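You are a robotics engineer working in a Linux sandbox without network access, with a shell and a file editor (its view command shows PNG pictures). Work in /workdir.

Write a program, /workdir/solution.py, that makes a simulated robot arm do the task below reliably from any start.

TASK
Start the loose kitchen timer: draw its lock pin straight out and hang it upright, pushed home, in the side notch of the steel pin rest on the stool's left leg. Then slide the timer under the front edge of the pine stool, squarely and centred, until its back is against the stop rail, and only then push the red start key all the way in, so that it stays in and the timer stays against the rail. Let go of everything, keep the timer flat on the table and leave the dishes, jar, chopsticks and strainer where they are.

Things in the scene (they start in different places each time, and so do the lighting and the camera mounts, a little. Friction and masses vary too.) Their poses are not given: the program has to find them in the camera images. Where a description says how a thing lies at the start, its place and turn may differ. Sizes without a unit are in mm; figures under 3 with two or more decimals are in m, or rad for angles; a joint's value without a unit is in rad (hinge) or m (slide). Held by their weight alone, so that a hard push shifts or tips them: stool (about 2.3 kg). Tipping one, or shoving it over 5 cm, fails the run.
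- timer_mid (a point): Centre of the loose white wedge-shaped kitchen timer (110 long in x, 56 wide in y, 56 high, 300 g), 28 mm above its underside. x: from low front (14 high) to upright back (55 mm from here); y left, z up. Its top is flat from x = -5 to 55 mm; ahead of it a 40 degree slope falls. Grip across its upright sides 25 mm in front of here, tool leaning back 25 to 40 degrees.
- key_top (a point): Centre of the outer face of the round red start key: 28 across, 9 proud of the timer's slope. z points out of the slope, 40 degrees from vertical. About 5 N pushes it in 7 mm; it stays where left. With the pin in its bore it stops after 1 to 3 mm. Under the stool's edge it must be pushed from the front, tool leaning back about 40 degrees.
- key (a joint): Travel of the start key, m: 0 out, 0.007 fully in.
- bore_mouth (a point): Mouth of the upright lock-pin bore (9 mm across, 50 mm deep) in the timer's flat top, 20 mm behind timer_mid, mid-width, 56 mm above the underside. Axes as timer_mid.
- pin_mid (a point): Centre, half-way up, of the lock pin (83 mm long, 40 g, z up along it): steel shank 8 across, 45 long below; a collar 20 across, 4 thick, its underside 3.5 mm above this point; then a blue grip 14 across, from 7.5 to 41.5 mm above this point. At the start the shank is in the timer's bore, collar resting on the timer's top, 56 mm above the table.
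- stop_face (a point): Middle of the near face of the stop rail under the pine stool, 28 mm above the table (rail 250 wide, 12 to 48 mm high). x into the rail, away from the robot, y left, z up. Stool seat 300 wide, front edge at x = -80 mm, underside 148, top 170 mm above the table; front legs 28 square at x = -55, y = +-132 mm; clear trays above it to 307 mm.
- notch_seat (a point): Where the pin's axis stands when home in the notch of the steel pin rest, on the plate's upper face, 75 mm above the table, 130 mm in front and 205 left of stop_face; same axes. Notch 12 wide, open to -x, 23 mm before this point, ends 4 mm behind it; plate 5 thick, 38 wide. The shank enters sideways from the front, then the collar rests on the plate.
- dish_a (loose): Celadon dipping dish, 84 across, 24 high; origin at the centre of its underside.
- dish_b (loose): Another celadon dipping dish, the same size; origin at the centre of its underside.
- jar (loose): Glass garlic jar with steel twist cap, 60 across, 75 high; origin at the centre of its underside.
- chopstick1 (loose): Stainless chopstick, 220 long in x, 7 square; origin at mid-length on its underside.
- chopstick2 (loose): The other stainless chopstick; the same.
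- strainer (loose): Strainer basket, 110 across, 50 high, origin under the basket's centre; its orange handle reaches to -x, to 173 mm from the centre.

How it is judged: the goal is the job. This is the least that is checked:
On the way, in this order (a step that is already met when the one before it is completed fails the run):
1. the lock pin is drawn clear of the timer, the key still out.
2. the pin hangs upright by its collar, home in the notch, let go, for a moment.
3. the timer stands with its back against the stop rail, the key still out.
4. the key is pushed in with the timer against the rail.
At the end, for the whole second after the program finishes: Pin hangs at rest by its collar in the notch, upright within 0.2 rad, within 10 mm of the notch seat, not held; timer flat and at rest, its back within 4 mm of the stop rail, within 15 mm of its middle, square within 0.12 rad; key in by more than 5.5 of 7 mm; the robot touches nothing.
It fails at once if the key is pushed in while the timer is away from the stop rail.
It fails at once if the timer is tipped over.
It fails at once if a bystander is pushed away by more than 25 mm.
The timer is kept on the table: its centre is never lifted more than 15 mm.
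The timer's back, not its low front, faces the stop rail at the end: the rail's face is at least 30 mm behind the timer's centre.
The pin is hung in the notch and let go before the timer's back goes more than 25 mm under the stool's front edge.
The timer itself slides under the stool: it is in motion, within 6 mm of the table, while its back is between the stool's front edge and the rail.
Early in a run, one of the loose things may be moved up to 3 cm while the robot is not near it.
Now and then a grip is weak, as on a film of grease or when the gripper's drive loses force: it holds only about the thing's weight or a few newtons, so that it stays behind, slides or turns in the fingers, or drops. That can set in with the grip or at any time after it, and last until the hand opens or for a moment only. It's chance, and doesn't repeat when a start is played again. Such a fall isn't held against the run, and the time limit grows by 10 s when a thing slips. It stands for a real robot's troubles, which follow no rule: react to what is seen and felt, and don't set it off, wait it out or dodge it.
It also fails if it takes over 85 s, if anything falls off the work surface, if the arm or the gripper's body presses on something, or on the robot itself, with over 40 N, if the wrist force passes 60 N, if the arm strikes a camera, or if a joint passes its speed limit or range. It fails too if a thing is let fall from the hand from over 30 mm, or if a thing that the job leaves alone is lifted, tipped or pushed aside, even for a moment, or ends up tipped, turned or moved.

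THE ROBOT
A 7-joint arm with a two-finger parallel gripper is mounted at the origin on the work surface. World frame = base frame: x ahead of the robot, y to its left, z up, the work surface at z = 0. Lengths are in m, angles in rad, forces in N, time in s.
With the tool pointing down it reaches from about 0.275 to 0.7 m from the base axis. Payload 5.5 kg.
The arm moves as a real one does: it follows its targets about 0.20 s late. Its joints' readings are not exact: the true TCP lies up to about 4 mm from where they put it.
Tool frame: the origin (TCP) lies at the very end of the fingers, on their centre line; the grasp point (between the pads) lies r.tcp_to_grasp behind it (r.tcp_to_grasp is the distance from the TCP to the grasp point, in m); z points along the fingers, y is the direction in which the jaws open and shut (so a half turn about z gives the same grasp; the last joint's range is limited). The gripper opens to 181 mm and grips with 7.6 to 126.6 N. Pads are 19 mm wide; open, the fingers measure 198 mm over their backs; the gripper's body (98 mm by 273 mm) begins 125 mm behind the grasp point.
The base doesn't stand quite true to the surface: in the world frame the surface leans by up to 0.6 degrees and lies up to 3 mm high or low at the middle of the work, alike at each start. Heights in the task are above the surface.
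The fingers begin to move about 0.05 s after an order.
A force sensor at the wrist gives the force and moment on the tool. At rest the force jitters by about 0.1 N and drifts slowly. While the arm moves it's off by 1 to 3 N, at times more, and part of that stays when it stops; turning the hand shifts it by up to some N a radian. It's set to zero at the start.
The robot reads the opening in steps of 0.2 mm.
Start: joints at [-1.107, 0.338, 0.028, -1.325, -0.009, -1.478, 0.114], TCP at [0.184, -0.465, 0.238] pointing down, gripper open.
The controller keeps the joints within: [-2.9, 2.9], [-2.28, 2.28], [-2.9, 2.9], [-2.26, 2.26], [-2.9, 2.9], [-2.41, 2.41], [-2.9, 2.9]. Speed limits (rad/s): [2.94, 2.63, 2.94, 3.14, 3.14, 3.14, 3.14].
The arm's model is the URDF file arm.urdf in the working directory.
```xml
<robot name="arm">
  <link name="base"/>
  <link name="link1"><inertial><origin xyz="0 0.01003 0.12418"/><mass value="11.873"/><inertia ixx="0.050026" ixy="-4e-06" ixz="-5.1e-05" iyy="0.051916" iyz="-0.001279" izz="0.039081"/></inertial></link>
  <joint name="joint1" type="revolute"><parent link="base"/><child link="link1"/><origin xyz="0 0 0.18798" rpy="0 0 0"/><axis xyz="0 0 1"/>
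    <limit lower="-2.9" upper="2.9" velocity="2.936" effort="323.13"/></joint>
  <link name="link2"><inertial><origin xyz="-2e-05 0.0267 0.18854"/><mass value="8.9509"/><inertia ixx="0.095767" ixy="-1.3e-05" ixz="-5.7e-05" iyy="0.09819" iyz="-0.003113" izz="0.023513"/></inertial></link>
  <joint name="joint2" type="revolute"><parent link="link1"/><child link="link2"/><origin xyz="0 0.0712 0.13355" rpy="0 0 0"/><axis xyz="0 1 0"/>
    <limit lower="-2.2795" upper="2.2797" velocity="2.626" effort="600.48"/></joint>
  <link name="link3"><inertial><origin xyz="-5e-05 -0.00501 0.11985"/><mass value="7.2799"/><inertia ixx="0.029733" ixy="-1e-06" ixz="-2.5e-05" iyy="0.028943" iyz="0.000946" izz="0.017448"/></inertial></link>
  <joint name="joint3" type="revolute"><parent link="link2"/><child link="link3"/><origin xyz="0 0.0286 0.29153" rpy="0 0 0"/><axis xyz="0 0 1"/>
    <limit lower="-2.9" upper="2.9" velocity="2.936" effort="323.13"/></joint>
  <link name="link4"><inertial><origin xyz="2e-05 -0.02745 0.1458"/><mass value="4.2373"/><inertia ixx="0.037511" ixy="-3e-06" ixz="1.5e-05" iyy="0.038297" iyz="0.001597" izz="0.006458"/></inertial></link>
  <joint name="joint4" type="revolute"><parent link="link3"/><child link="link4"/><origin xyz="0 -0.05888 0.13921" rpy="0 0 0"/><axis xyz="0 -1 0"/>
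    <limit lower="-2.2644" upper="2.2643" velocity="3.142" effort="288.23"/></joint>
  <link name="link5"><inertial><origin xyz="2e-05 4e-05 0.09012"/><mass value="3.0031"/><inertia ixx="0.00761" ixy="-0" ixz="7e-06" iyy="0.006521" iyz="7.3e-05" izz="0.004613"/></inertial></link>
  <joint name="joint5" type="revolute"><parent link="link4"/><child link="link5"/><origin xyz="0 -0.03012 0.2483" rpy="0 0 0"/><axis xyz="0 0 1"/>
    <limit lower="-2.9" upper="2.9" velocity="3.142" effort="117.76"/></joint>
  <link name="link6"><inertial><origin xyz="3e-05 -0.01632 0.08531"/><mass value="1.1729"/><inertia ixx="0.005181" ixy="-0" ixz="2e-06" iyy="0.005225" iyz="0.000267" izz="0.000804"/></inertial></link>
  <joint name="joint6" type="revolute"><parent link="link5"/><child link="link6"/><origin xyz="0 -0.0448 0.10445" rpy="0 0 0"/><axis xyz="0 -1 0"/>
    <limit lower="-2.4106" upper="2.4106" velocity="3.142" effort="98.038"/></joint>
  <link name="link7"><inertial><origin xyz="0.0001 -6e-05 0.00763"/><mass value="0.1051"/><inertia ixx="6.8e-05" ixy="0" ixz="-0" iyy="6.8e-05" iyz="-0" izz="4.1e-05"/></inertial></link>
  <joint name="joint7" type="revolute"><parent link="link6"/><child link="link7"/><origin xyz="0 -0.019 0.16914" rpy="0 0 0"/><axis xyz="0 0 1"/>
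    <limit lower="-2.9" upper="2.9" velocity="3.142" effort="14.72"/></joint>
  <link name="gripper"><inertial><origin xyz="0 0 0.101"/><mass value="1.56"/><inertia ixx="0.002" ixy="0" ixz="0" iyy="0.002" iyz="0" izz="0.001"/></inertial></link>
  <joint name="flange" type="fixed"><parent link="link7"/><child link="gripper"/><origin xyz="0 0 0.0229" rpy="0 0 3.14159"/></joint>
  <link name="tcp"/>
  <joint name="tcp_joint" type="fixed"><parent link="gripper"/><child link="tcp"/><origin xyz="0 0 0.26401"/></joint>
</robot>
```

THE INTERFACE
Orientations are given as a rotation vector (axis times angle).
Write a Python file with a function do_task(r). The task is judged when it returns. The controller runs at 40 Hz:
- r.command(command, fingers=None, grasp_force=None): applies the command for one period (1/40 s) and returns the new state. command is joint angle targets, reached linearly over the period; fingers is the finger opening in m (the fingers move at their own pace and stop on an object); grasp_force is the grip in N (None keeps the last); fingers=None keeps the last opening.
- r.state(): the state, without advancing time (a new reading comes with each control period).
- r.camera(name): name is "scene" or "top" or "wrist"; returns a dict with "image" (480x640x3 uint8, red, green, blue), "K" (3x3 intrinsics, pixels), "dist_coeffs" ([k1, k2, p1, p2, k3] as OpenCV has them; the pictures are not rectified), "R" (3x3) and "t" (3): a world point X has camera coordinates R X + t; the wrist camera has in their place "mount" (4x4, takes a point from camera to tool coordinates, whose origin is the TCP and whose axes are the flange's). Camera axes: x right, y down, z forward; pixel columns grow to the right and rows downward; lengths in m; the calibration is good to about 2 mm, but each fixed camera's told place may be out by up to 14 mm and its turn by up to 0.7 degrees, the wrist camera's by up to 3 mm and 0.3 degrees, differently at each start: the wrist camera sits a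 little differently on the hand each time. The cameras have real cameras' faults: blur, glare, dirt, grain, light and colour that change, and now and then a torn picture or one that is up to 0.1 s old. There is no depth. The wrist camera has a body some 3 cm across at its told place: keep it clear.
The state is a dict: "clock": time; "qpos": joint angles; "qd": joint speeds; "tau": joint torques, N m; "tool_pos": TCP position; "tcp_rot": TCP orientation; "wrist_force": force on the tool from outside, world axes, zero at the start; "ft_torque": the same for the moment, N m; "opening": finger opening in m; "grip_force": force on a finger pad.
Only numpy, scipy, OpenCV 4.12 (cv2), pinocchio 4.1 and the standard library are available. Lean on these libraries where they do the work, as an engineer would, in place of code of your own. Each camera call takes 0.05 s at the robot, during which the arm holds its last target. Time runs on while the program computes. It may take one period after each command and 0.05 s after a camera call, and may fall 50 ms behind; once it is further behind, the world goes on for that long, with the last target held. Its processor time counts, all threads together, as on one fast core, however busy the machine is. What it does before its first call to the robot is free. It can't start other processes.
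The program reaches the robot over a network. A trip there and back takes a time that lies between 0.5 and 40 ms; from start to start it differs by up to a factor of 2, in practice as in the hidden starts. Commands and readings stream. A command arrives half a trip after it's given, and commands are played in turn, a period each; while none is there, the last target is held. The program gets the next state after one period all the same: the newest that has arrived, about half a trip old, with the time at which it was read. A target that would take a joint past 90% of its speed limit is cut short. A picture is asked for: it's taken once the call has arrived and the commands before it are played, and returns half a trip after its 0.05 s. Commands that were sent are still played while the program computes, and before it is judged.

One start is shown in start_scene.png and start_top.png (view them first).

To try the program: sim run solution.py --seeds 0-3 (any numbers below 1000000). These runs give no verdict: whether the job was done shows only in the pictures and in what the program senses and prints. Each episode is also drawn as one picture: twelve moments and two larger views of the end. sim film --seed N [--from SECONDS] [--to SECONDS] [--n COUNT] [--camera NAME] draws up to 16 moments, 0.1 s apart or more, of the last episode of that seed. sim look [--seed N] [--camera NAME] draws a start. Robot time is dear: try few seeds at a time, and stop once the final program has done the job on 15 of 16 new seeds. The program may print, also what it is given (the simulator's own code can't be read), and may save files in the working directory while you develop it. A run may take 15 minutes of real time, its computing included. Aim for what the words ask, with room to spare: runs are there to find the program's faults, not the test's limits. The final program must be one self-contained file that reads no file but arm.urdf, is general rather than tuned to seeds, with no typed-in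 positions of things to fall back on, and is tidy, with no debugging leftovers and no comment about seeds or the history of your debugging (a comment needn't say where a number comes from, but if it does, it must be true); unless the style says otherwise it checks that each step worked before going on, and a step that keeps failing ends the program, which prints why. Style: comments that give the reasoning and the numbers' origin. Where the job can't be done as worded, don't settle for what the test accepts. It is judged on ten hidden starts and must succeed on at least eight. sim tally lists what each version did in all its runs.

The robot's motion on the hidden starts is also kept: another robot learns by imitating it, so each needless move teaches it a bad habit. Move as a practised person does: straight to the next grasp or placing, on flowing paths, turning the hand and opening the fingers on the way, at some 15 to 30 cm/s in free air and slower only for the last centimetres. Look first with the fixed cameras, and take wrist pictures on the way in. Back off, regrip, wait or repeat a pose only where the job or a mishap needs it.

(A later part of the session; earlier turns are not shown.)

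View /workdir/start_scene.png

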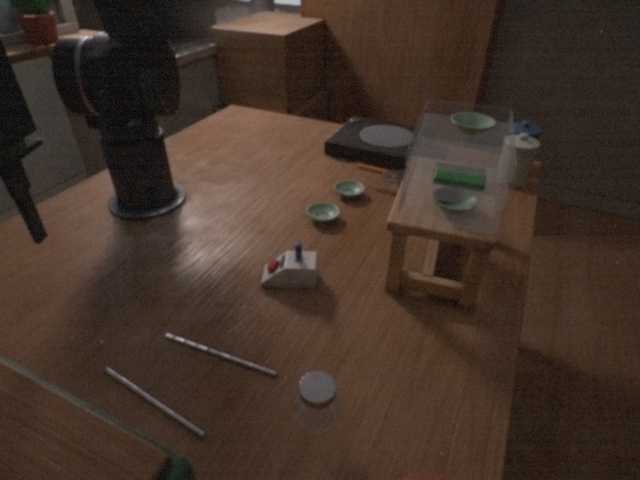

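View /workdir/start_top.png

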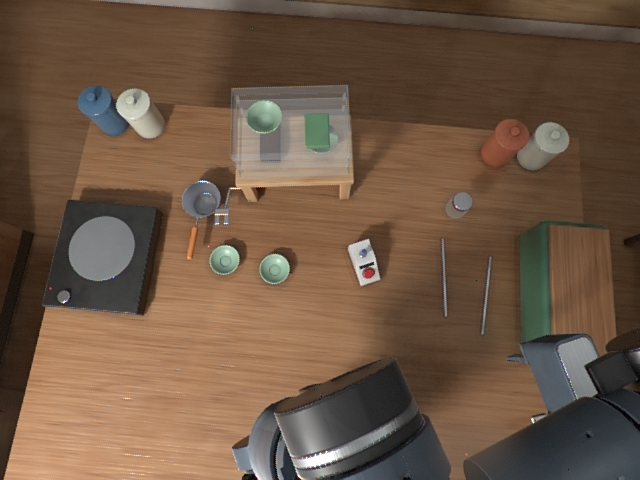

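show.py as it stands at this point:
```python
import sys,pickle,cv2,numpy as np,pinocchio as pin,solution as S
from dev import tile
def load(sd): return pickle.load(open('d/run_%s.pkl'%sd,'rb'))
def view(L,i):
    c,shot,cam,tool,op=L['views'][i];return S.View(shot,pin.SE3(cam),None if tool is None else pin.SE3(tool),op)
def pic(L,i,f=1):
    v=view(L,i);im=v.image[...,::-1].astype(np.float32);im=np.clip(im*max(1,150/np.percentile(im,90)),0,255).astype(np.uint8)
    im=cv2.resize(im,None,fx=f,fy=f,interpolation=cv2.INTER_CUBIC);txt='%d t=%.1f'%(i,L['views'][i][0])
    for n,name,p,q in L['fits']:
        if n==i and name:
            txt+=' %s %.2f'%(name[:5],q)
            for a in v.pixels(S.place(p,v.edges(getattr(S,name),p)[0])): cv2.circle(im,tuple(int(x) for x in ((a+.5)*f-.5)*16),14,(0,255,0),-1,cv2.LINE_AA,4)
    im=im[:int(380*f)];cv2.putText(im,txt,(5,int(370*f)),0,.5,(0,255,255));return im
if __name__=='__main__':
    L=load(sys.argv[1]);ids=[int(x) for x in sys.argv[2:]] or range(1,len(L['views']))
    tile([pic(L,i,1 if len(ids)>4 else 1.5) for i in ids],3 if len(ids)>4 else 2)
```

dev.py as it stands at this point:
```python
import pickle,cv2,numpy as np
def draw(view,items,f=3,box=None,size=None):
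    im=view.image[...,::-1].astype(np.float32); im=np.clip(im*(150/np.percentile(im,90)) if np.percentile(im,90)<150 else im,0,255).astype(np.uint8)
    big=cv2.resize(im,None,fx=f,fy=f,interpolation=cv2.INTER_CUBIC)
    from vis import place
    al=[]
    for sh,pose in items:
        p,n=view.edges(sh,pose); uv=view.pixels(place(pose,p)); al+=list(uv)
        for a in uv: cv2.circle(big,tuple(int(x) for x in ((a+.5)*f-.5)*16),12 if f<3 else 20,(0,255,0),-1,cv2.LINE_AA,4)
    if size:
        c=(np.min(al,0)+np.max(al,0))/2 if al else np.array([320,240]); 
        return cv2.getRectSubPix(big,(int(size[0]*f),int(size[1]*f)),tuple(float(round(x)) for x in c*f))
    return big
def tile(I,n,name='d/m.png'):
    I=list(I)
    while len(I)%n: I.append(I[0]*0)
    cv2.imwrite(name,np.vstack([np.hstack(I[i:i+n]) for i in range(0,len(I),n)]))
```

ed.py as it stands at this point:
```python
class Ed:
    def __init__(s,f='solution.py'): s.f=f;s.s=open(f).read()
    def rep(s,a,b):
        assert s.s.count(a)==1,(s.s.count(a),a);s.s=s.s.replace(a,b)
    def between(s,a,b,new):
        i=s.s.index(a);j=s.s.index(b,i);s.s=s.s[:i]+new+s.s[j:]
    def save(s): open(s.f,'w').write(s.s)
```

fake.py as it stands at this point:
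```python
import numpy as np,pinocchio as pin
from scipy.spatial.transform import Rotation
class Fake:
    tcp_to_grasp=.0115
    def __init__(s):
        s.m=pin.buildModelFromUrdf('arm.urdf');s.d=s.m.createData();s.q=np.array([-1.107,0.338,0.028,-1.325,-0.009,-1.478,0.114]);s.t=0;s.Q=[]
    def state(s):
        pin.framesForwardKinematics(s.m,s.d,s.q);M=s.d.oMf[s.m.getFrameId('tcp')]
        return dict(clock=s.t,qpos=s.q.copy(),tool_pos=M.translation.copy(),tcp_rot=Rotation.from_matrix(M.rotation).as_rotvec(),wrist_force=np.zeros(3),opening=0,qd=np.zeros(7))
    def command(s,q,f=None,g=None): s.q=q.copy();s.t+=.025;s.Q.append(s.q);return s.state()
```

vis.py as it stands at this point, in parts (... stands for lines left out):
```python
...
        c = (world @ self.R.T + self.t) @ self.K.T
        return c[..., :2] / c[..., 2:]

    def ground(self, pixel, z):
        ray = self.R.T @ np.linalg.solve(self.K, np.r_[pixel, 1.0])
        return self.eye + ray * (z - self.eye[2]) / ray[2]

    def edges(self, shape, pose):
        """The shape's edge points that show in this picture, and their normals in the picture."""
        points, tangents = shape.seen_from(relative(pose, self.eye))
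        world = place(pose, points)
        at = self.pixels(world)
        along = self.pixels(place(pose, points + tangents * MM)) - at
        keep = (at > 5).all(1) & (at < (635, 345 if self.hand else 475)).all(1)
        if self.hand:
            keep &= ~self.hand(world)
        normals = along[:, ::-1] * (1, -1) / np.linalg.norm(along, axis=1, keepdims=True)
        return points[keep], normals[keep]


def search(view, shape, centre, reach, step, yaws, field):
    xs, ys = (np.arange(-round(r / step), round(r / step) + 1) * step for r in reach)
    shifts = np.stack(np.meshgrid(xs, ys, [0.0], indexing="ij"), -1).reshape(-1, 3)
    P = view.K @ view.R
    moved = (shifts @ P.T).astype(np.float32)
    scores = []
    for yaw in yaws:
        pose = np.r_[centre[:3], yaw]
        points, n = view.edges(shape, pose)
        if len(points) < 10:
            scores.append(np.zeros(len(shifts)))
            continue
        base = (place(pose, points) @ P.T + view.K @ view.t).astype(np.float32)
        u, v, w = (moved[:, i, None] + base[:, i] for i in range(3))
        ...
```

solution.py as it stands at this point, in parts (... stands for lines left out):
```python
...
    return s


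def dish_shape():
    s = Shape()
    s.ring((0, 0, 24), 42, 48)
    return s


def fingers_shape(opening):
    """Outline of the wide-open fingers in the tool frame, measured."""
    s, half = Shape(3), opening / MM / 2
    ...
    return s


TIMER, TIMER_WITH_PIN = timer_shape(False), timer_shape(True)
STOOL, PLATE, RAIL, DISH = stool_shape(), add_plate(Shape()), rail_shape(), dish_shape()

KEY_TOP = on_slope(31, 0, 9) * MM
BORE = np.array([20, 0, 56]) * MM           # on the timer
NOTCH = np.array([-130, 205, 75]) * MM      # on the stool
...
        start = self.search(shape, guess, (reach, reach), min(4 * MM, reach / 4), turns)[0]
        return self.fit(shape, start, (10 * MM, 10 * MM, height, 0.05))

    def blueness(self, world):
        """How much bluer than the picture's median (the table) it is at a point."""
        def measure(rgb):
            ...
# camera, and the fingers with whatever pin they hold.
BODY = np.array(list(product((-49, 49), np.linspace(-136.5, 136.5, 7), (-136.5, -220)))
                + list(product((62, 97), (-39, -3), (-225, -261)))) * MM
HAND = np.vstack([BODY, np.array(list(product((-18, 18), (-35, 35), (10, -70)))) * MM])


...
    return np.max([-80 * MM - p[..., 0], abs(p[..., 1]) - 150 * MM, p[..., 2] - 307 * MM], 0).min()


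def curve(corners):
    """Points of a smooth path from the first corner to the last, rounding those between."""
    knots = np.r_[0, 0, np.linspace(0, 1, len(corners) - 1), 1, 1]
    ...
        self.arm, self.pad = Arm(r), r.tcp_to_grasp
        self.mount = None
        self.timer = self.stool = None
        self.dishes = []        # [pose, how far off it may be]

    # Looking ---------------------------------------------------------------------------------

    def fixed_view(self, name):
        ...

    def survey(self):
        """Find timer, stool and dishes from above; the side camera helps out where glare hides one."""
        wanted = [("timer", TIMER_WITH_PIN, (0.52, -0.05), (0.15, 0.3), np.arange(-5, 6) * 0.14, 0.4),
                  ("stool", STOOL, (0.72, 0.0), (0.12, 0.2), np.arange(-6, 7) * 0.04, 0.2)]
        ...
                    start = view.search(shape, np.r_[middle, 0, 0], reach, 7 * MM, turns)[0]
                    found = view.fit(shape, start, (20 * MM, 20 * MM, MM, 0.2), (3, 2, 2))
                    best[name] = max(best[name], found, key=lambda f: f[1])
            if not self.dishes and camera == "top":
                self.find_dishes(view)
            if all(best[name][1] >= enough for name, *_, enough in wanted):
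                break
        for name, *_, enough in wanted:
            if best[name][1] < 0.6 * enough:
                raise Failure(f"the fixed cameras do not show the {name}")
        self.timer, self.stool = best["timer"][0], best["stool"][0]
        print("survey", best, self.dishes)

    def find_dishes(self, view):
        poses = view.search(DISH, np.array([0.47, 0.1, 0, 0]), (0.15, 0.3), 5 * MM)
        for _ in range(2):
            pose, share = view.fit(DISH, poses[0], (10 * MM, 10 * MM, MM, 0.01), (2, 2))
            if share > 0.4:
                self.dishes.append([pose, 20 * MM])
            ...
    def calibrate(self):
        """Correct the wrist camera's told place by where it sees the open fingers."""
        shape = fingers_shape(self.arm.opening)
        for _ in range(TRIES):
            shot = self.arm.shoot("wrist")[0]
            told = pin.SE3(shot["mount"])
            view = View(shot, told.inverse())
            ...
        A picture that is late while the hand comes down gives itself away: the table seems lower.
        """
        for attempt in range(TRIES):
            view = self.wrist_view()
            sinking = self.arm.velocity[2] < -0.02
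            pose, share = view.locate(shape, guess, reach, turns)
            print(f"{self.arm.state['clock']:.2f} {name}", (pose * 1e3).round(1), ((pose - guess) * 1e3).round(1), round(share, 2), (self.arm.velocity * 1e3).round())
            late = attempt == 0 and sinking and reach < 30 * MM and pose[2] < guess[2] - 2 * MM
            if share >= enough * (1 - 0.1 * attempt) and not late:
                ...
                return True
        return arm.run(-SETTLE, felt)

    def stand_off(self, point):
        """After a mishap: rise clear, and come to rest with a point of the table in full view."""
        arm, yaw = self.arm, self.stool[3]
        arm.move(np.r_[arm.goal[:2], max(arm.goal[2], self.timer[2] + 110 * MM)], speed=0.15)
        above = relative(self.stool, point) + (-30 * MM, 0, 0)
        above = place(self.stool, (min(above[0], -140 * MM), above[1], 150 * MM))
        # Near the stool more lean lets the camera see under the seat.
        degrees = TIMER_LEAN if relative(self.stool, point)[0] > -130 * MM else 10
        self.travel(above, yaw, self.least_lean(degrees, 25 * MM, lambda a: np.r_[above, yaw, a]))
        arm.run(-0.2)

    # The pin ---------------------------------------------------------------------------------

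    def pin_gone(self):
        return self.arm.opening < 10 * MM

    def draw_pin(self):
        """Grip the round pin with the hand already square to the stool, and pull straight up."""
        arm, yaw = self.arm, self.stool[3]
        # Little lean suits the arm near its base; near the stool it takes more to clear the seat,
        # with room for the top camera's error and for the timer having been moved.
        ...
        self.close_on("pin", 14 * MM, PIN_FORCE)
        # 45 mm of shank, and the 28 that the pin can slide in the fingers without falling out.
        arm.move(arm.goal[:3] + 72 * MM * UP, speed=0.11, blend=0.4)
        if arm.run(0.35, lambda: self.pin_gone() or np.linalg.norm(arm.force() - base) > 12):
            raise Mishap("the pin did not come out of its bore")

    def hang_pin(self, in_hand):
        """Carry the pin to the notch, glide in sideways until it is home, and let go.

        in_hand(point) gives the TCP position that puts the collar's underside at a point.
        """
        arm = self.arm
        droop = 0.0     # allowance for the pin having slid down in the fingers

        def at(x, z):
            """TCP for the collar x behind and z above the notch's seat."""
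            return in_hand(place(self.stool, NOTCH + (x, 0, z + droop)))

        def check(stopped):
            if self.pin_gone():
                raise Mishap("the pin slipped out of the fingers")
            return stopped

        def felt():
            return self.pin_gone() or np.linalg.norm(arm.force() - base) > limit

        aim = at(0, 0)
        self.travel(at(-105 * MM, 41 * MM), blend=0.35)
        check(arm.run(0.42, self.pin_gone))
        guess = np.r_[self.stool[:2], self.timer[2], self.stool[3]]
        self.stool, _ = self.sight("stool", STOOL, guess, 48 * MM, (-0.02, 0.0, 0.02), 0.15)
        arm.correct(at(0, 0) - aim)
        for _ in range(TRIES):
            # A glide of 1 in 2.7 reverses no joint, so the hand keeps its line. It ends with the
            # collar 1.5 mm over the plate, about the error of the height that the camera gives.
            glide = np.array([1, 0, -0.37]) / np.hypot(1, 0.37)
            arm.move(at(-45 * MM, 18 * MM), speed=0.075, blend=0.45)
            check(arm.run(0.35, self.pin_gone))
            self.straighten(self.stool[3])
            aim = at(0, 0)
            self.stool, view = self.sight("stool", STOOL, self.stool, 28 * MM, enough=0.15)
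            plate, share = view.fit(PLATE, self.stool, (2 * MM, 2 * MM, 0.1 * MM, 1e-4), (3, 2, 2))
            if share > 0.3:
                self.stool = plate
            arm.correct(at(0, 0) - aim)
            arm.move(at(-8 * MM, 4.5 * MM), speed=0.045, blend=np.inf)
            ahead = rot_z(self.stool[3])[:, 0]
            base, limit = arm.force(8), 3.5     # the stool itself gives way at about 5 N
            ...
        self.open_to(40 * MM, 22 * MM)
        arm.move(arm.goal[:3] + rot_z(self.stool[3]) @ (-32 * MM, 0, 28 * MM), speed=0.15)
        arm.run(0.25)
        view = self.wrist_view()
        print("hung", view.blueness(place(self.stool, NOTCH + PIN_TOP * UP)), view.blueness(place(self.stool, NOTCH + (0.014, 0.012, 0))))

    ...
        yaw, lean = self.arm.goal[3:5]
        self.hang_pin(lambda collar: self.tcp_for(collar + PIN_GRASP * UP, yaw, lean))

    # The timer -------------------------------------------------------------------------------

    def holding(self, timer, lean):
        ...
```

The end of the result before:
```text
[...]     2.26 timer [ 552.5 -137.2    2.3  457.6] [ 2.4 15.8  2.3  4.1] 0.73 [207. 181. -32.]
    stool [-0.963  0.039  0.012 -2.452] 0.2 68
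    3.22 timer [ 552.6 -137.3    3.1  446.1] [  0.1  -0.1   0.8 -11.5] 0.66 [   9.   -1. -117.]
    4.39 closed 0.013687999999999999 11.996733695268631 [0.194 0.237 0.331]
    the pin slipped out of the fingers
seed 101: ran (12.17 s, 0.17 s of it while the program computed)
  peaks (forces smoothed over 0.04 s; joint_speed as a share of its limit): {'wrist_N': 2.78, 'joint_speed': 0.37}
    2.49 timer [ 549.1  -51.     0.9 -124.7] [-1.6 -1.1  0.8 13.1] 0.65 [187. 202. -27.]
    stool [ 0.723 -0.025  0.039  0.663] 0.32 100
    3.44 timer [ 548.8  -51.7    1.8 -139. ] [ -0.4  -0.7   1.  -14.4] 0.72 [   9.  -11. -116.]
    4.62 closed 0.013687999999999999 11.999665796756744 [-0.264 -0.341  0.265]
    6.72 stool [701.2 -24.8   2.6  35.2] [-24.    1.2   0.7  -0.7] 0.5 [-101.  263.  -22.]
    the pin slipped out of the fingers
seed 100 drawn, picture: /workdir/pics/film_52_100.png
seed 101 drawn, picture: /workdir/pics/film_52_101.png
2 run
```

```bash
cd /workdir; python - <<'E'
import show
from dev import tile
I=[]
for s in (100,101):
    L=show.load(s);n=len(L['views']);I+=[show.pic(L,i) for i in (n-4,n-3,n-1)]
tile(I,3)
E
sim film --seed 101 --from 6.4 --to 9 --n 12 --camera scene
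```

View /workdir/d/m.png

```text
picture: /workdir/pics/part_1_101.png
```

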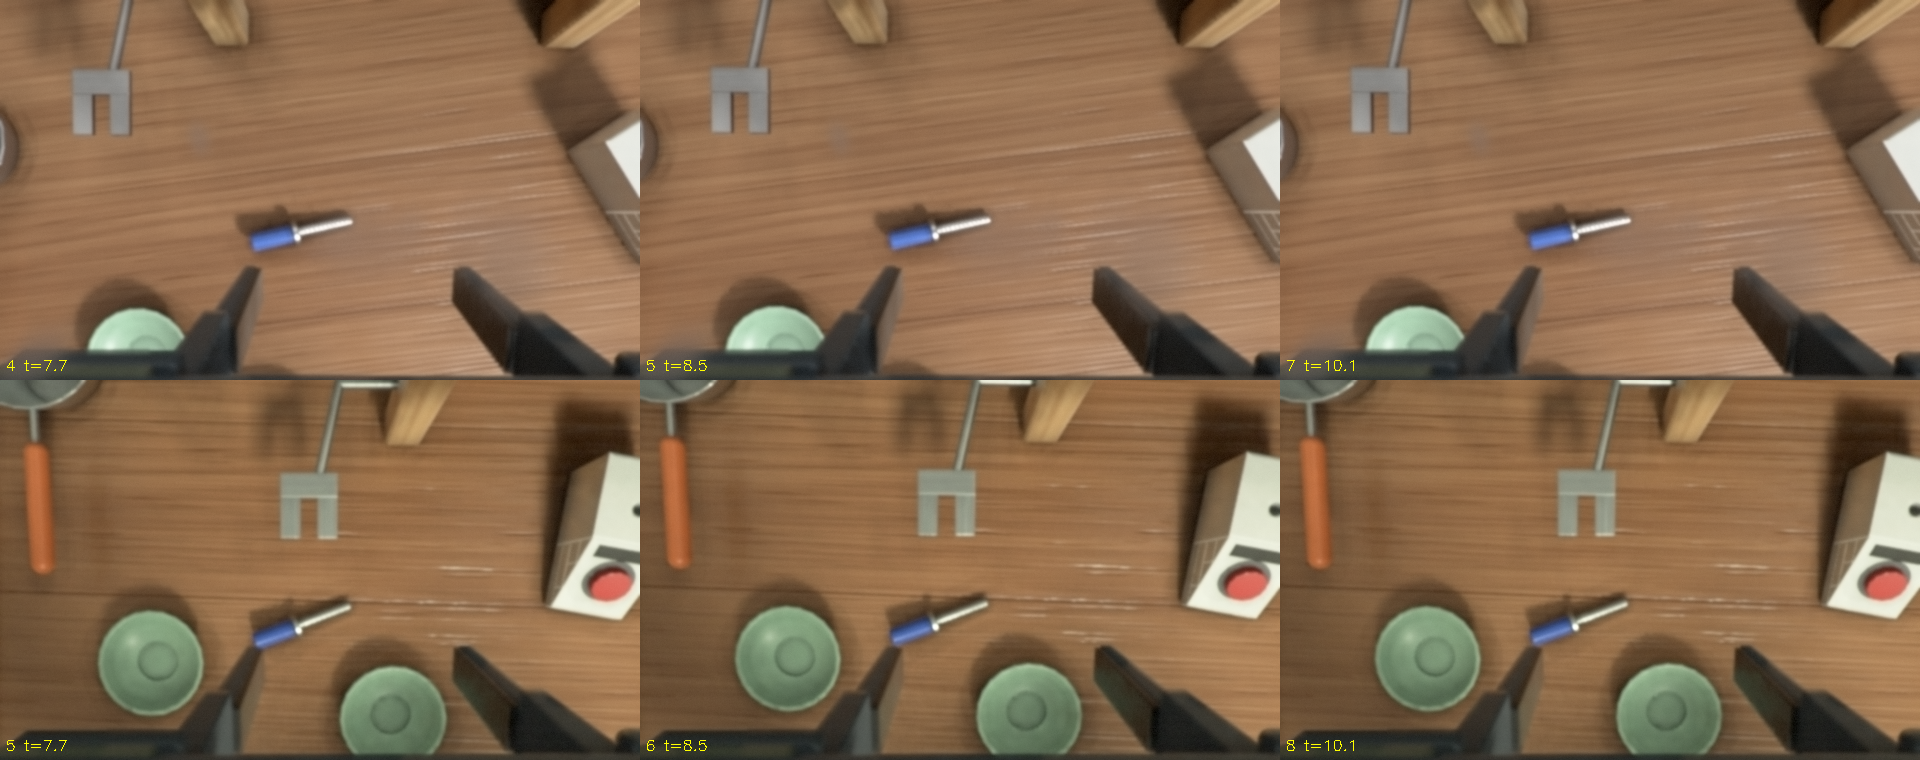

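```bash
cd /workdir; python - <<'E'
from ed import Ed
e=Ed()
e.rep('''def fingers_shape(''','''def strainer_shape():
    """The handle's orange part, taken to be level with the rim, is measured."""
    s = Shape()
    s.ring((0, 0, 50), 55, 48)
    s.rod((-90, 0, 50), (-173, 0, 50), 7, 12)
    return s


PIN_TILT = np.arctan2(10 - 4, 45)       # fallen, the pin rests on its collar and the tip of its shank
PIN_AXIS = np.array([np.cos(PIN_TILT), 0, np.sin(PIN_TILT)])


def on_fallen_pin(along):
    """Point (mm) of a fallen pin's axis, from the collar's underside toward the grip's end."""
    return np.array([0, 0, 10]) + along * PIN_AXIS


def fallen_pin_shape():
    s = Shape(3)
    s.rod(on_fallen_pin(6), on_fallen_pin(37), 7, 10)
    s.rod(on_fallen_pin(-44), on_fallen_pin(-2), 4, 10)
    for along, half in ((38, 6), (4, 6), (-45, 3)):
        s.line(on_fallen_pin(along) - (0, half, 0), on_fallen_pin(along) + (0, half, 0))
    return s


def fingers_shape(''')
e.rep("dish_shape()\n\nKEY","dish_shape()\nSTRAINER, FALLEN_PIN = strainer_shape(), fallen_pin_shape()\n\nKEY")
e.between("    def blueness(self","\n\n# -----",'''    def ground(self, pixel, z):
        """The point at height z that a pixel shows."""
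        ray = self.R.T @ np.linalg.solve(self.K, np.r_[pixel, 1.0])
        return self.eye + ray * (z - self.eye[2]) / ray[2]

    def blueness(self):
        """Per pixel, the log of blue over red and green: the pin's grip has 0.4 more than steel."""
        red, green, blue = cv2.split(cv2.blur(self.image.astype(np.float32), (7, 7)))
        return np.log((blue + 10) / (red + green + 20))

    def shows_pin(self, top, beside):
        """Whether the point `top` is clearly bluer than the white or steel at `beside`."""
        at = self.pixels(np.array([top, beside])).round().astype(int)
        if (at < 0).any() or (at >= (640, self.rows)).any():
            return False
        blue = self.blueness()[at[:, 1], at[:, 0]]
        return blue[0] - blue[1] > 0.2

    def bluest(self, count):
        """Centres of the picture's bluest patches."""
        blue = self.blueness()[:self.rows]
        table = np.median(blue[::5, ::5])
        for _ in range(count):
            _, peak, _, at = cv2.minMaxLoc(blue)
            labels = cv2.connectedComponents((blue > peak - 0.25 * (peak - table)).astype(np.uint8))[1]
            patch = labels == labels[at[1], at[0]]
            yield np.argwhere(patch).mean(0)[::-1]
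            blue[cv2.dilate(patch.astype(np.uint8), np.ones((25, 25))) > 0] = table
''')
e.between("HAND = np.vstack","def curve(",'''FINGERS = np.array(list(product((-10, 10), (-25, -15, 15, 25), range(0, -60, -14)))
                   + list(product((-15, 15), (-38, 0, 38), range(-60, -125, -15)))) * MM
HAND = np.vstack([BODY, FINGERS, np.array(list(product((-18, 18), (-35, 35), (10,)))) * MM])


def hand_points(poses, points):
    poses = np.atleast_2d(poses)
    turned = Rotation.from_euler("ZY", poses[:, 3:5] * (1, -1)).as_matrix()
    return (poses[:, None, :3] + (points * (1, -1, -1)) @ turned.transpose(0, 2, 1)).reshape(-1, 3)


def clearance(stool, poses, points=BODY):
    """Least gap, over hand poses, between points of the hand and a box round the stool and its trays."""
    p = relative(stool, hand_points(poses, points))
    return np.max([-80 * MM - p[:, 0], abs(p[:, 1]) - 150 * MM, p[:, 2] - 307 * MM], 0).min()


def clear_of(posts, points):
    """Whether points keep 3 mm off upright cylinders (x, y, top, radius)."""
    apart = np.linalg.norm(points[:, None, :2] - posts[:, :2], axis=2) - posts[:, 3]
    return np.maximum(apart, points[:, 2:] - posts[:, 2]).min() > 3 * MM


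''')
e.rep("        self.dishes = []  ","        self.overview = None    # the first picture from above\n        self.dishes = []  ")
e.rep('''            if not self.dishes and camera == "top":
                self.find_dishes(view)
''','''            if len(self.dishes) < 2 and camera == "top":
                self.overview = view
                self.find_dishes(view)
''')
e.rep('''5 * MM)
        for _ in range(2):''','''5 * MM)
        self.dishes = []
        for _ in range(2):''')
e.rep("view.locate(shape, guess, reach, turns)\n","view.locate(shape, guess, reach * (1 + 0.3 * attempt), turns)\n")
e.between("        if arm.run(0.35, lambda: self.pin_gone()","        def check(stopped)",'''        if arm.run(0.35, lambda: self.pin_gone() or np.linalg.norm(arm.force() - base) > 12):
            if not self.pin_gone():     # jammed: put it back down before letting go
                arm.brake()
                arm.move(grasp(), speed=0.05)
                arm.run(-SETTLE)
            raise Mishap("the pin did not come out of its bore")
        return grasp() - place(self.timer, BORE), lean, 0.0

    def hang_pin(self, offset, lean, droop):
        """Carry the pin to the notch, glide in sideways until it is home, and let go.

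        With the hand at `lean` the pin is upright and the TCP is `offset` from the collar's
        underside; `droop` allows for the pin sitting lower than that in the fingers.
        """
        arm, yaw = self.arm, self.pin_yaw

        def at(x, z):
            """TCP for the collar x behind and z above the notch's seat."""
            return place(self.stool, NOTCH + (x, 0, z + droop)) + offset

        def find_stool(reach, turns=(0.0,)):
            """Look, and shift what is planned to suit."""
            aim = at(0, 0)
            try:
                self.stool, view = self.sight("stool", STOOL, self.stool, reach, turns, 0.18)
            except Mishap as mishap:    # no way to start afresh with the pin in the hand
                raise Failure(mishap) from None
            plate, share = view.fit(PLATE, self.stool, (2 * MM, 2 * MM, 0.1 * MM, 1e-4), (3, 2, 2))
            if share > 0.3:
                self.stool = plate
            arm.correct(at(0, 0) - aim)

''')
e.between("        aim = at(0, 0)\n        self.travel(at(-105","        for _ in range(TRIES):\n            # A glide",'''        # The glide begins well out, unless a strongly leaning hand cannot reach there.
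        self.stool[2] = self.timer[2]
        out = next((x for x in (-105 * MM, -85 * MM) if arm.reaches(np.r_[at(x, 45 * MM), yaw, lean, SWING])), -65 * MM)
        self.travel(at(out, 1.5 * MM - 0.37 * out), yaw, lean, blend=0.35)
        check(arm.run(0.42, self.pin_gone))
        find_stool(48 * MM, (-0.02, 0.0, 0.02))
''')
e.between('''            aim = at(0, 0)
            self.stool, view = self.sight("stool", STOOL, self.stool, 28''',"            arm.move(at(-8 * MM","            find_stool(28 * MM)\n")
e.between("        view = self.wrist_view()\n        print(\"hung\"","    # The timer ---",'''        if not any(self.pin_is_home(self.wrist_view()) for _ in range(2)):
            raise Mishap("the pin is not hanging in the notch")

    def pin_is_home(self, view):
        return view.shows_pin(*place(self.stool, NOTCH + np.array([(0, 0, PIN_TOP), (15 * MM, -14 * MM, 0)])))

    def store_pin(self):
        take = self.draw_pin
        for _ in range(TRIES):
            try:
                return self.hang_pin(*take())
            except Mishap as mishap:
                print(f"Looking for the pin: {mishap}.")
                take = self.find_pin()
                if take is None:
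                    return None
        raise Failure("the pin could not be hung up")

    # A lost pin ------------------------------------------------------------------------------

    def find_pin(self):
        """Look round for the pin. Returns the way to take it from there, or None if it hangs at home."""
        arm = self.arm
        lost = arm.position
        arm.brake()
        self.open_to(60 * MM, 30 * MM)
        ahead, left = rot_z(self.stool[3])[:, :2].T
        for spot in (lost, self.timer[:3], lost - 0.1 * ahead, lost + 0.15 * left):
            if self.stand_off(spot) and (found := self.spot_pin(self.wrist_view())) != "nowhere":
                return found
        raise Failure("the pin has fallen out of sight")

    def spot_pin(self, view):
        timer, share = view.locate(TIMER, self.timer, 40 * MM, (-0.1, 0.0, 0.1))
        if share > 0.4 and len(view.edges(TIMER, timer)[0]) > 50:
            self.timer = timer
        self.update_stool(view, 40 * MM)
        self.update_dishes(view)
        if view.shows_pin(*place(self.timer, BORE + np.array([(0, 0, 30 * MM), (0, -18 * MM, 0)]))):
            return self.draw_pin
        if self.pin_is_home(view):
            return None
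        for pixel in view.bluest(4):
            x, y, _ = relative(self.stool, view.ground(pixel, self.stool[2] + NOTCH[2] + 28 * MM)) - NOTCH
            if -25 * MM < x < 5 * MM and abs(y) < 7 * MM:
                collar = place(self.stool, NOTCH + (x, 0, 0))
                if view.shows_pin(collar + 28 * MM * UP, place(self.stool, NOTCH + (15 * MM, -14 * MM, 0))):
                    return lambda: self.take_from_plate(collar)
            middle = view.ground(pixel, self.timer[2] + 13 * MM)
            starts = [np.r_[middle - rot_z(yaw) @ on_fallen_pin(21) * MM, yaw] for yaw in np.arange(-20, 20) * np.pi / 20]
            fits = [view.fit(FALLEN_PIN, start, (3 * MM, 3 * MM, 0.3 * MM, 0.1), (4, 2)) for start in starts]
            fallen, share = max(fits, key=lambda fit: fit[1] * len(view.edges(FALLEN_PIN, fit[0])[0]))
            print("fallen", pixel, fallen, share)
            if share > 0.45:
                return lambda: self.take_from_table(fallen)
        return "nowhere"

    def pinch(self, hand, lift):
        """Come down on the pin's grip at a hand pose, close and lift."""
        arm = self.arm
        arm.fingers = 30 * MM
        self.travel(hand[:3] + 70 * MM * UP, *hand[3:5])
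        arm.move(hand[:3] + 8 * MM * UP, speed=0.1, blend=0.3)
        arm.move(hand[:3], speed=0.02, blend=0.2)
        arm.run(0.5)
        base = arm.force(6)
        if arm.run(-SETTLE, lambda: np.linalg.norm(arm.force() - base) > 5):
            if arm.position[2] > hand[2] + 5 * MM:
                raise Mishap("a finger bumped into something by the pin")
            arm.stay()
            arm.move(arm.position + 2 * MM * UP)
            arm.run(-0.5)
        self.close_on("pin", 14 * MM, 2 * PIN_FORCE)    # only a corner of the pads may hold it
        arm.move(arm.goal[:3] + lift * UP, speed=0.12)
        if arm.run(0.25, self.pin_gone):
            raise Mishap("the pin slipped out of the fingers")

    def take_from_plate(self, collar):
        """It hangs short of home: take it out of the notch to glide in afresh."""
        lean = np.radians(15)
        tcp = self.tcp_for(collar + PIN_GRASP * UP, self.pin_yaw, lean)
        self.pinch(np.r_[tcp, self.pin_yaw, lean, SWING], 10 * MM)
        self.arm.move(self.arm.goal[:3] - 40 * MM * rot_z(self.stool[3])[:, 0], speed=0.06, blend=0.2)
        return tcp - collar, lean, 0.0

    def posts(self):
        """Cylinders (x, y, top, radius) that cover what stands near the pin's way."""
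        strainer = self.overview.search(STRAINER, np.r_[place(self.stool, NOTCH * (1, 1.5, 0)), 0],
                                        (0.12, 0.12), 6 * MM, np.arange(-8, 9) * 0.1)[0]
        parts = [(strainer, (0, 0, 50), 70)] + [(strainer, (x, 0, 58), 22) for x in range(-75, -176, -20)]
        parts += [(self.timer, (x, 0, 56), 36) for x in (-35, 0, 35)]
        parts += [(self.stool, (x, 200, 78), 28) for x in (-135, -95, -60)]
        parts += [(pose, (0, 0, 24), 42 + doubt / MM) for pose, doubt in self.dishes]
        return np.array([np.r_[place(pose, np.array(top) * MM), radius * MM] for pose, top, radius in parts])

    def take_from_table(self, fallen):
        """Grip the fallen pin with the hand tipped 45 degrees over its blue end.

        Turning the hand to lean back then stands the pin upright. If there is no room or reach
        for that, first take it from straight above and lay it down where there is.
        """
        arm, posts = self.arm, self.posts()
        tipped, lean = -np.pi / 4, np.pi / 4 - PIN_TILT
        ready = np.r_[place(self.stool, NOTCH + (-65 * MM, 0, 50 * MM)), self.pin_yaw, lean, SWING]

        def slanted(pose):
            return np.r_[place(pose, on_fallen_pin(20) * MM - 1 * MM * UP), pose[3], tipped, SWING]

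        def upright(pose, half_turns):
            return np.r_[place(pose, on_fallen_pin(20) * MM - 8 * MM * UP), pose[3] + half_turns * np.pi, 0, SWING]

        def raised(hand):
            return hand + (0, 0, 90 * MM, 0, 0, 0)

        def room(hand):
            poses = np.linspace(hand, raised(hand), 4)
            return (clearance(self.stool, poses, HAND) > 8 * MM
                    and clear_of(posts, hand_points(poses, np.vstack([BODY, FINGERS]))))

        def workable(pose):
            hand = slanted(pose)
            return room(hand) and arm.reaches(raised(hand), hand, raised(hand), ready)

        if not workable(fallen):
            spots = [np.r_[place(self.stool, (x * MM, y * MM, 0))[:2], fallen[2], self.stool[3] + yaw] for x, y, yaw
                     in product((-240, -200, -280), range(-120, 121, 40), (1.57, -1.57, 2.0, -2.0))]
            spots.sort(key=lambda spot: np.linalg.norm((spot - fallen) * (1, 1, 0, 0.1)))
            for spot, half_turns in product(spots, (0, -1, 1)):
                pick, put = upright(fallen, half_turns), upright(spot, half_turns)
                if (max(abs(pick[3]), abs(put[3])) < 2.4 and room(pick) and room(put)
                        and clear_of(posts, place(spot, np.linspace(on_fallen_pin(-50), on_fallen_pin(40), 6) * MM))
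                        and workable(spot) and arm.reaches(raised(pick), pick, raised(pick), raised(put), put)):
                    break
            else:
                raise Failure("the pin has fallen where the hand cannot get at it")
            self.pinch(pick, 90 * MM)
            self.travel(raised(put)[:3], put[3], blend=0.25)
            arm.move(put[:3] + 2 * MM * UP, speed=0.1, blend=0.2)
            if arm.run(-SETTLE, self.pin_gone):
                raise Mishap("the pin slipped out of the fingers")
            self.open_to(30 * MM, 26 * MM)
            arm.move(raised(put)[:3], speed=0.15)
            arm.run(-0.2)
            fallen, _ = self.sight("pin", FALLEN_PIN, spot, 20 * MM, np.arange(-3, 4) * 0.1, 0.4)
        hand = slanted(fallen)
        self.pinch(hand, 90 * MM)
        in_tool = (hand[:3] - place(fallen, on_fallen_pin(0) * MM)) @ tool_rotation(hand[3], tipped)
        return tool_rotation(self.pin_yaw, lean) @ in_tool, lean, 3 * MM

''')
e.rep("        arm, yaw = self.arm, self.stool[3]\n        # Little","        arm, yaw = self.arm, self.pin_yaw\n        # Little")
e.rep('''        print("survey", best''','''        self.pin_yaw = self.stool[3]
        print("survey", best''')
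e.rep("        self.overview = None","        self.pin_yaw = None     # the hand's yaw while it works with the pin\n        self.overview = None")
e.between("    def stand_off(self","    # The pin -",'''    def stand_off(self, point):
        """After a mishap: rise clear, and come to rest with a point of the table in full view."""
        arm, yaw = self.arm, self.stool[3]
        arm.move(np.r_[arm.goal[:2], max(arm.goal[2], self.timer[2] + 125 * MM)], speed=0.15)
        x, y, _ = relative(self.stool, point)
        above = place(self.stool, (min(x - 45 * MM, -150 * MM), y, 140 * MM))
        above[0] = max(above[0], 0.34)      # nearer than this the arm runs out of reach
        # Near the stool more lean lets the camera see under the seat; near the base there is none to give.
        lean = np.interp(x, (-250 * MM, -110 * MM), (0, np.radians(TIMER_LEAN)))
        self.travel(above, yaw, lean)
        arm.run(-0.2)

''')
e.rep('''            if self.stand_off(spot) and (found := self.spot_pin(self.wrist_view())) != "nowhere":
''','''            self.stand_off(spot)
            found = self.spot_pin(self.wrist_view())
            if found != "nowhere":
''')
e.save()
E
cat > b4.py <<'E'
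# offline: recovery kinematics and strainer finding
from solution import *;import solution as S,show;from fake import Fake
from dev import tile
import io,contextlib,collections
np.set_printoptions(precision=2,suppress=True,linewidth=200)
rng=np.random.default_rng(0);res=collections.Counter();I=[]
for sd in (100,101,102,104,105,106,107,109,110,111,1,2,16,13,11):
    L=show.load(sd);top=show.view(L,1);fit=lambda n:[f[2] for f in L['fits'] if f[1]==n]
    St=fit('STOOL')[0];T=fit('TIMER_WITH_PIN')[0]
    st=top.search(STRAINER,np.r_[place(St,NOTCH*(1,1.5,0)),0],(.12,.12),.006,np.arange(-8,9)*.1)[0];L['fits'].append((1,'STRAINER',st,0));I.append(show.pic(L,1)[120:330,100:420])
    for k in range(10):
        r=Fake();j=Job(r);a=j.arm;j.stool=St.copy();j.timer=T.copy();j.overview=top;j.pin_yaw=St[3];j.dishes=[[p,0] for p in fit('DISH')[:2]]
        u=rng.uniform(.25,1);p=T[:3]*(1-u)+u*place(St,NOTCH*(1,1,0)+(-.09,0,0))+np.r_[rng.normal(0,.02,2),0];h=rng.normal(1.6,.4) if k<6 else rng.uniform(-3.14,3.14);F=np.r_[p,h]
        j.close_on=lambda *a:None;j.pin_gone=lambda:False;j.open_to=lambda *a:None;moved=[]
        j.sight=lambda n,s,g,*a:(moved.append(1) or g,None)
        try:
          with contextlib.redirect_stdout(io.StringIO()):
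            j.stand_off(p);t0=a.time;off,lean,dr=j.take_from_table(F)
            at=lambda x,z:place(St,NOTCH+(x,0,z))+off
            out = next((x for x in (-105 * MM, -85 * MM) if a.reaches(np.r_[at(x, 45 * MM), St[3], lean, SWING])), -65 * MM)
            j.travel(at(out,-.37*out),St[3],lean);a.move(at(0,0),speed=.07);a.move(at(-.032,.028),speed=.15);a.run()
          res[k<6,'moved' if moved else 'direct']+=1
        except Failure as e: res[k<6,str(e)[:20]]+=1;print(sd,relative(St,p),round(h,2),str(e)[:90])
print(res,off,lean);tile(I,5)
E
time python b4.py
```

View /workdir/d/m.png

```text
100 [-0.22  0.14  0.  ] 1.31 the pin has fallen where the hand cannot get at it
100 [-0.16 -0.08  0.  ] 1.74 the pin has fallen where the hand cannot get at it
100 [-0.2  0.1  0. ] -0.7 the pin has fallen where the hand cannot get at it
100 [-0.18 -0.03  0.  ] -1.19 the pin has fallen where the hand cannot get at it
100 [-0.21  0.07  0.  ] -0.89 the pin has fallen where the hand cannot get at it
101 [-0.17  0.16  0.  ] 1.91 the pin has fallen where the hand cannot get at it
101 [-0.16  0.06  0.  ] 1.12 the pin has fallen where the hand cannot get at it
101 [-0.19  0.09  0.  ] 1.34 the pin has fallen where the hand cannot get at it
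101 [-0.2  0.2  0. ] -0.02 the pin has fallen where the hand cannot get at it
102 [-0.21  0.08 -0.  ] 1.16 the pin has fallen where the hand cannot get at it
102 [-0.23  0.15 -0.  ] 1.04 the pin has fallen where the hand cannot get at it
102 [-0.19  0.15 -0.  ] 1.17 the pin has fallen where the hand cannot get at it
102 [-0.22  0.05 -0.  ] 1.46 the pin has fallen where the hand cannot get at it
102 [-0.2   0.18 -0.  ] -0.44 the pin has fallen where the hand cannot get at it
104 [-0.2  0.2  0. ] 1.03 the pin has fallen where the hand cannot get at it
104 [-0.25  0.06  0.  ] 1.71 the pin has fallen where the hand cannot get at it
104 [-0.23  0.12  0.  ] -3.08 the pin has fallen where the hand cannot get at it
104 [-0.22  0.03  0.  ] -1.42 the pin has fallen where the hand cannot get at it
104 [-0.24  0.12  0.  ] 2.29 the pin has fallen where the hand cannot get at it
105 [-0.22  0.16 -0.  ] 1.01 the pin has fallen where the hand cannot get at it
105 [-0.22  0.16 -0.  ] 1.54 the pin has fallen where the hand cannot get at it
105 [-0.2   0.09 -0.  ] 1.5 the pin has fallen where the hand cannot get at it
105 [-0.24  0.02 -0.  ] 3.03 the pin has fallen where the hand cannot get at it
105 [-0.23  0.07 -0.  ] 3.0 the pin has fallen where the hand cannot get at it
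105 [-0.24  0.07 -0.  ] 1.08 the pin has fallen where the hand cannot get at it
106 [-0.2  -0.05  0.  ] 1.08 the pin has fallen where the hand cannot get at it
106 [-0.19  0.05  0.  ] 1.83 the pin has fallen where the hand cannot get at it
106 [-0.17  0.04  0.  ] 0.05 the pin has fallen where the hand cannot get at it
107 [-0.23  0.1   0.  ] 1.4 the pin has fallen where the hand cannot get at it
107 [-0.22  0.15  0.  ] 2.62 the pin has fallen where the hand cannot get at it
107 [-0.25  0.14  0.  ] 1.58 the pin has fallen where the hand cannot get at it
107 [-0.24  0.17  0.  ] 2.16 the pin has fallen where the hand cannot get at it
107 [-0.24  0.11  0.  ] 2.28 the pin has fallen where the hand cannot get at it
109 [-0.22  0.09  0.  ] 1.39 the pin has fallen where the hand cannot get at it
109 [-0.21 -0.14  0.  ] 1.2 the pin has fallen where the hand cannot get at it
109 [-0.2  -0.02  0.  ] 1.03 the pin has fallen where the hand cannot get at it
109 [-0.2   0.16  0.  ] 1.82 the pin has fallen where the hand cannot get at it
109 [-0.21  0.03  0.  ] 1.93 the pin has fallen where the hand cannot get at it
109 [-0.21 -0.01  0.  ] 0.56 the pin has fallen where the hand cannot get at it
109 [-0.24  0.18  0.  ] 2.5 the pin has fallen where the hand cannot get at it
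110 [-0.21  0.09  0.  ] -0.99 the pin has fallen where the hand cannot get at it
111 [-0.22 -0.01  0.  ] 1.98 the pin has fallen where the hand cannot get at it
111 [-0.21 -0.    0.  ] 1.65 the pin has fallen where the hand cannot get at it
111 [-0.22  0.14  0.  ] 1.75 the pin has fallen where the hand cannot get at it
111 [-0.18  0.05  0.  ] 1.16 the pin has fallen where the hand cannot get at it
111 [-0.17 -0.05  0.  ] 1.69 the pin has fallen where the hand cannot get at it
111 [-0.22  0.01  0.  ] 1.25 the pin has fallen where the hand cannot get at it
111 [-0.21 -0.05  0.  ] -0.47 the pin has fallen where the hand cannot get at it
111 [-0.15 -0.13  0.  ] -1.48 the pin has fallen where the hand cannot get at it
1 [-0.22  0.15  0.  ] 1.02 the pin has fallen where the hand cannot get at it
1 [-0.23  0.12  0.  ] 1.15 the pin has fallen where the hand cannot get at it
1 [-0.18 -0.1   0.  ] 1.3 the pin has fallen where the hand cannot get at it
1 [-0.17 -0.1   0.  ] 2.01 the pin has fallen where the hand cannot get at it
1 [-0.15  0.04  0.  ] -0.23 the pin has fallen where the hand cannot get at it
1 [-0.15 -0.09  0.  ] 1.23 the pin has fallen where the hand cannot get at it
1 [-0.14 -0.09  0.  ] 0.2 the pin has fallen where the hand cannot get at it
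2 [-0.15  0.09 -0.  ] 1.91 the pin has fallen where the hand cannot get at it
2 [-0.16  0.13 -0.  ] 1.38 the pin has fallen where the hand cannot get at it
2 [-0.17  0.1  -0.  ] 1.72 the pin has fallen where the hand cannot get at it
2 [-0.14  0.04 -0.  ] 1.46 the pin has fallen where the hand cannot get at it
2 [-0.19  0.1  -0.  ] -0.87 the pin has fallen where the hand cannot get at it
2 [-0.2   0.16 -0.  ] 0.86 the pin has fallen where the hand cannot get at it
2 [-0.21  0.14 -0.  ] 0.78 the pin has fallen where the hand cannot get at it
16 [-0.21  0.08  0.  ] 1.82 the pin has fallen where the hand cannot get at it
16 [-0.2   0.08  0.  ] 1.32 the pin has fallen where the hand cannot get at it
16 [-0.15  0.    0.  ] 1.51 the pin has fallen where the hand cannot get at it
16 [-0.22  0.08  0.  ] -0.38 the pin has fallen where the hand cannot get at it
16 [-0.2   0.14  0.  ] -1.28 the pin has fallen where the hand cannot get at it
16 [-0.19  0.07  0.  ] -0.42 the pin has fallen where the hand cannot get at it
16 [-0.17  0.11  0.  ] 1.36 the pin has fallen where the hand cannot get at it
13 [-0.28  0.03 -0.  ] 1.9 the pin has fallen where the hand cannot get at it
13 [-0.2   0.17 -0.  ] 1.56 the pin has fallen where the hand cannot get at it
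13 [-0.22  0.14 -0.  ] 0.97 the pin has fallen where the hand cannot get at it
13 [-0.27  0.04 -0.  ] 1.49 the pin has fallen where the hand cannot get at it
13 [-0.24  0.05 -0.  ] 1.09 the pin has fallen where the hand cannot get at it
13 [-0.29  0.03 -0.  ] -0.79 the pin has fallen where the hand cannot get at it
11 [-0.22 -0.06  0.  ] 1.66 the pin has fallen where the hand cannot get at it
11 [-0.22  0.07  0.  ] 2.15 the pin has fallen where the hand cannot get at it
11 [-0.19  0.05  0.  ] 1.91 the pin has fallen where the hand cannot get at it
11 [-0.18 -0.13  0.  ] 1.29 the pin has fallen where the hand cannot get at it
11 [-0.21  0.01  0.  ] 1.63 the pin has fallen where the hand cannot get at it
11 [-0.21 -0.08  0.  ] 1.11 the pin has fallen where the hand cannot get at it
11 [-0.23  0.09  0.  ] -2.42 the pin has fallen where the hand cannot get at it
11 [-0.21  0.06  0.  ] -0.5 the pin has fallen where the hand cannot get at it
Counter({(True, 'the pin has fallen w'): 49, (False, 'the pin has fallen w'): 35, (True, 'direct'): 30, (False, 'moved'): 14, (True, 'moved'): 11, (False, 'direct'): 11}) [ 0.   -0.    0.02] 0.6528466311007742

real	0m16.818s
user	0m16.958s
sys	0m0.272s
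```

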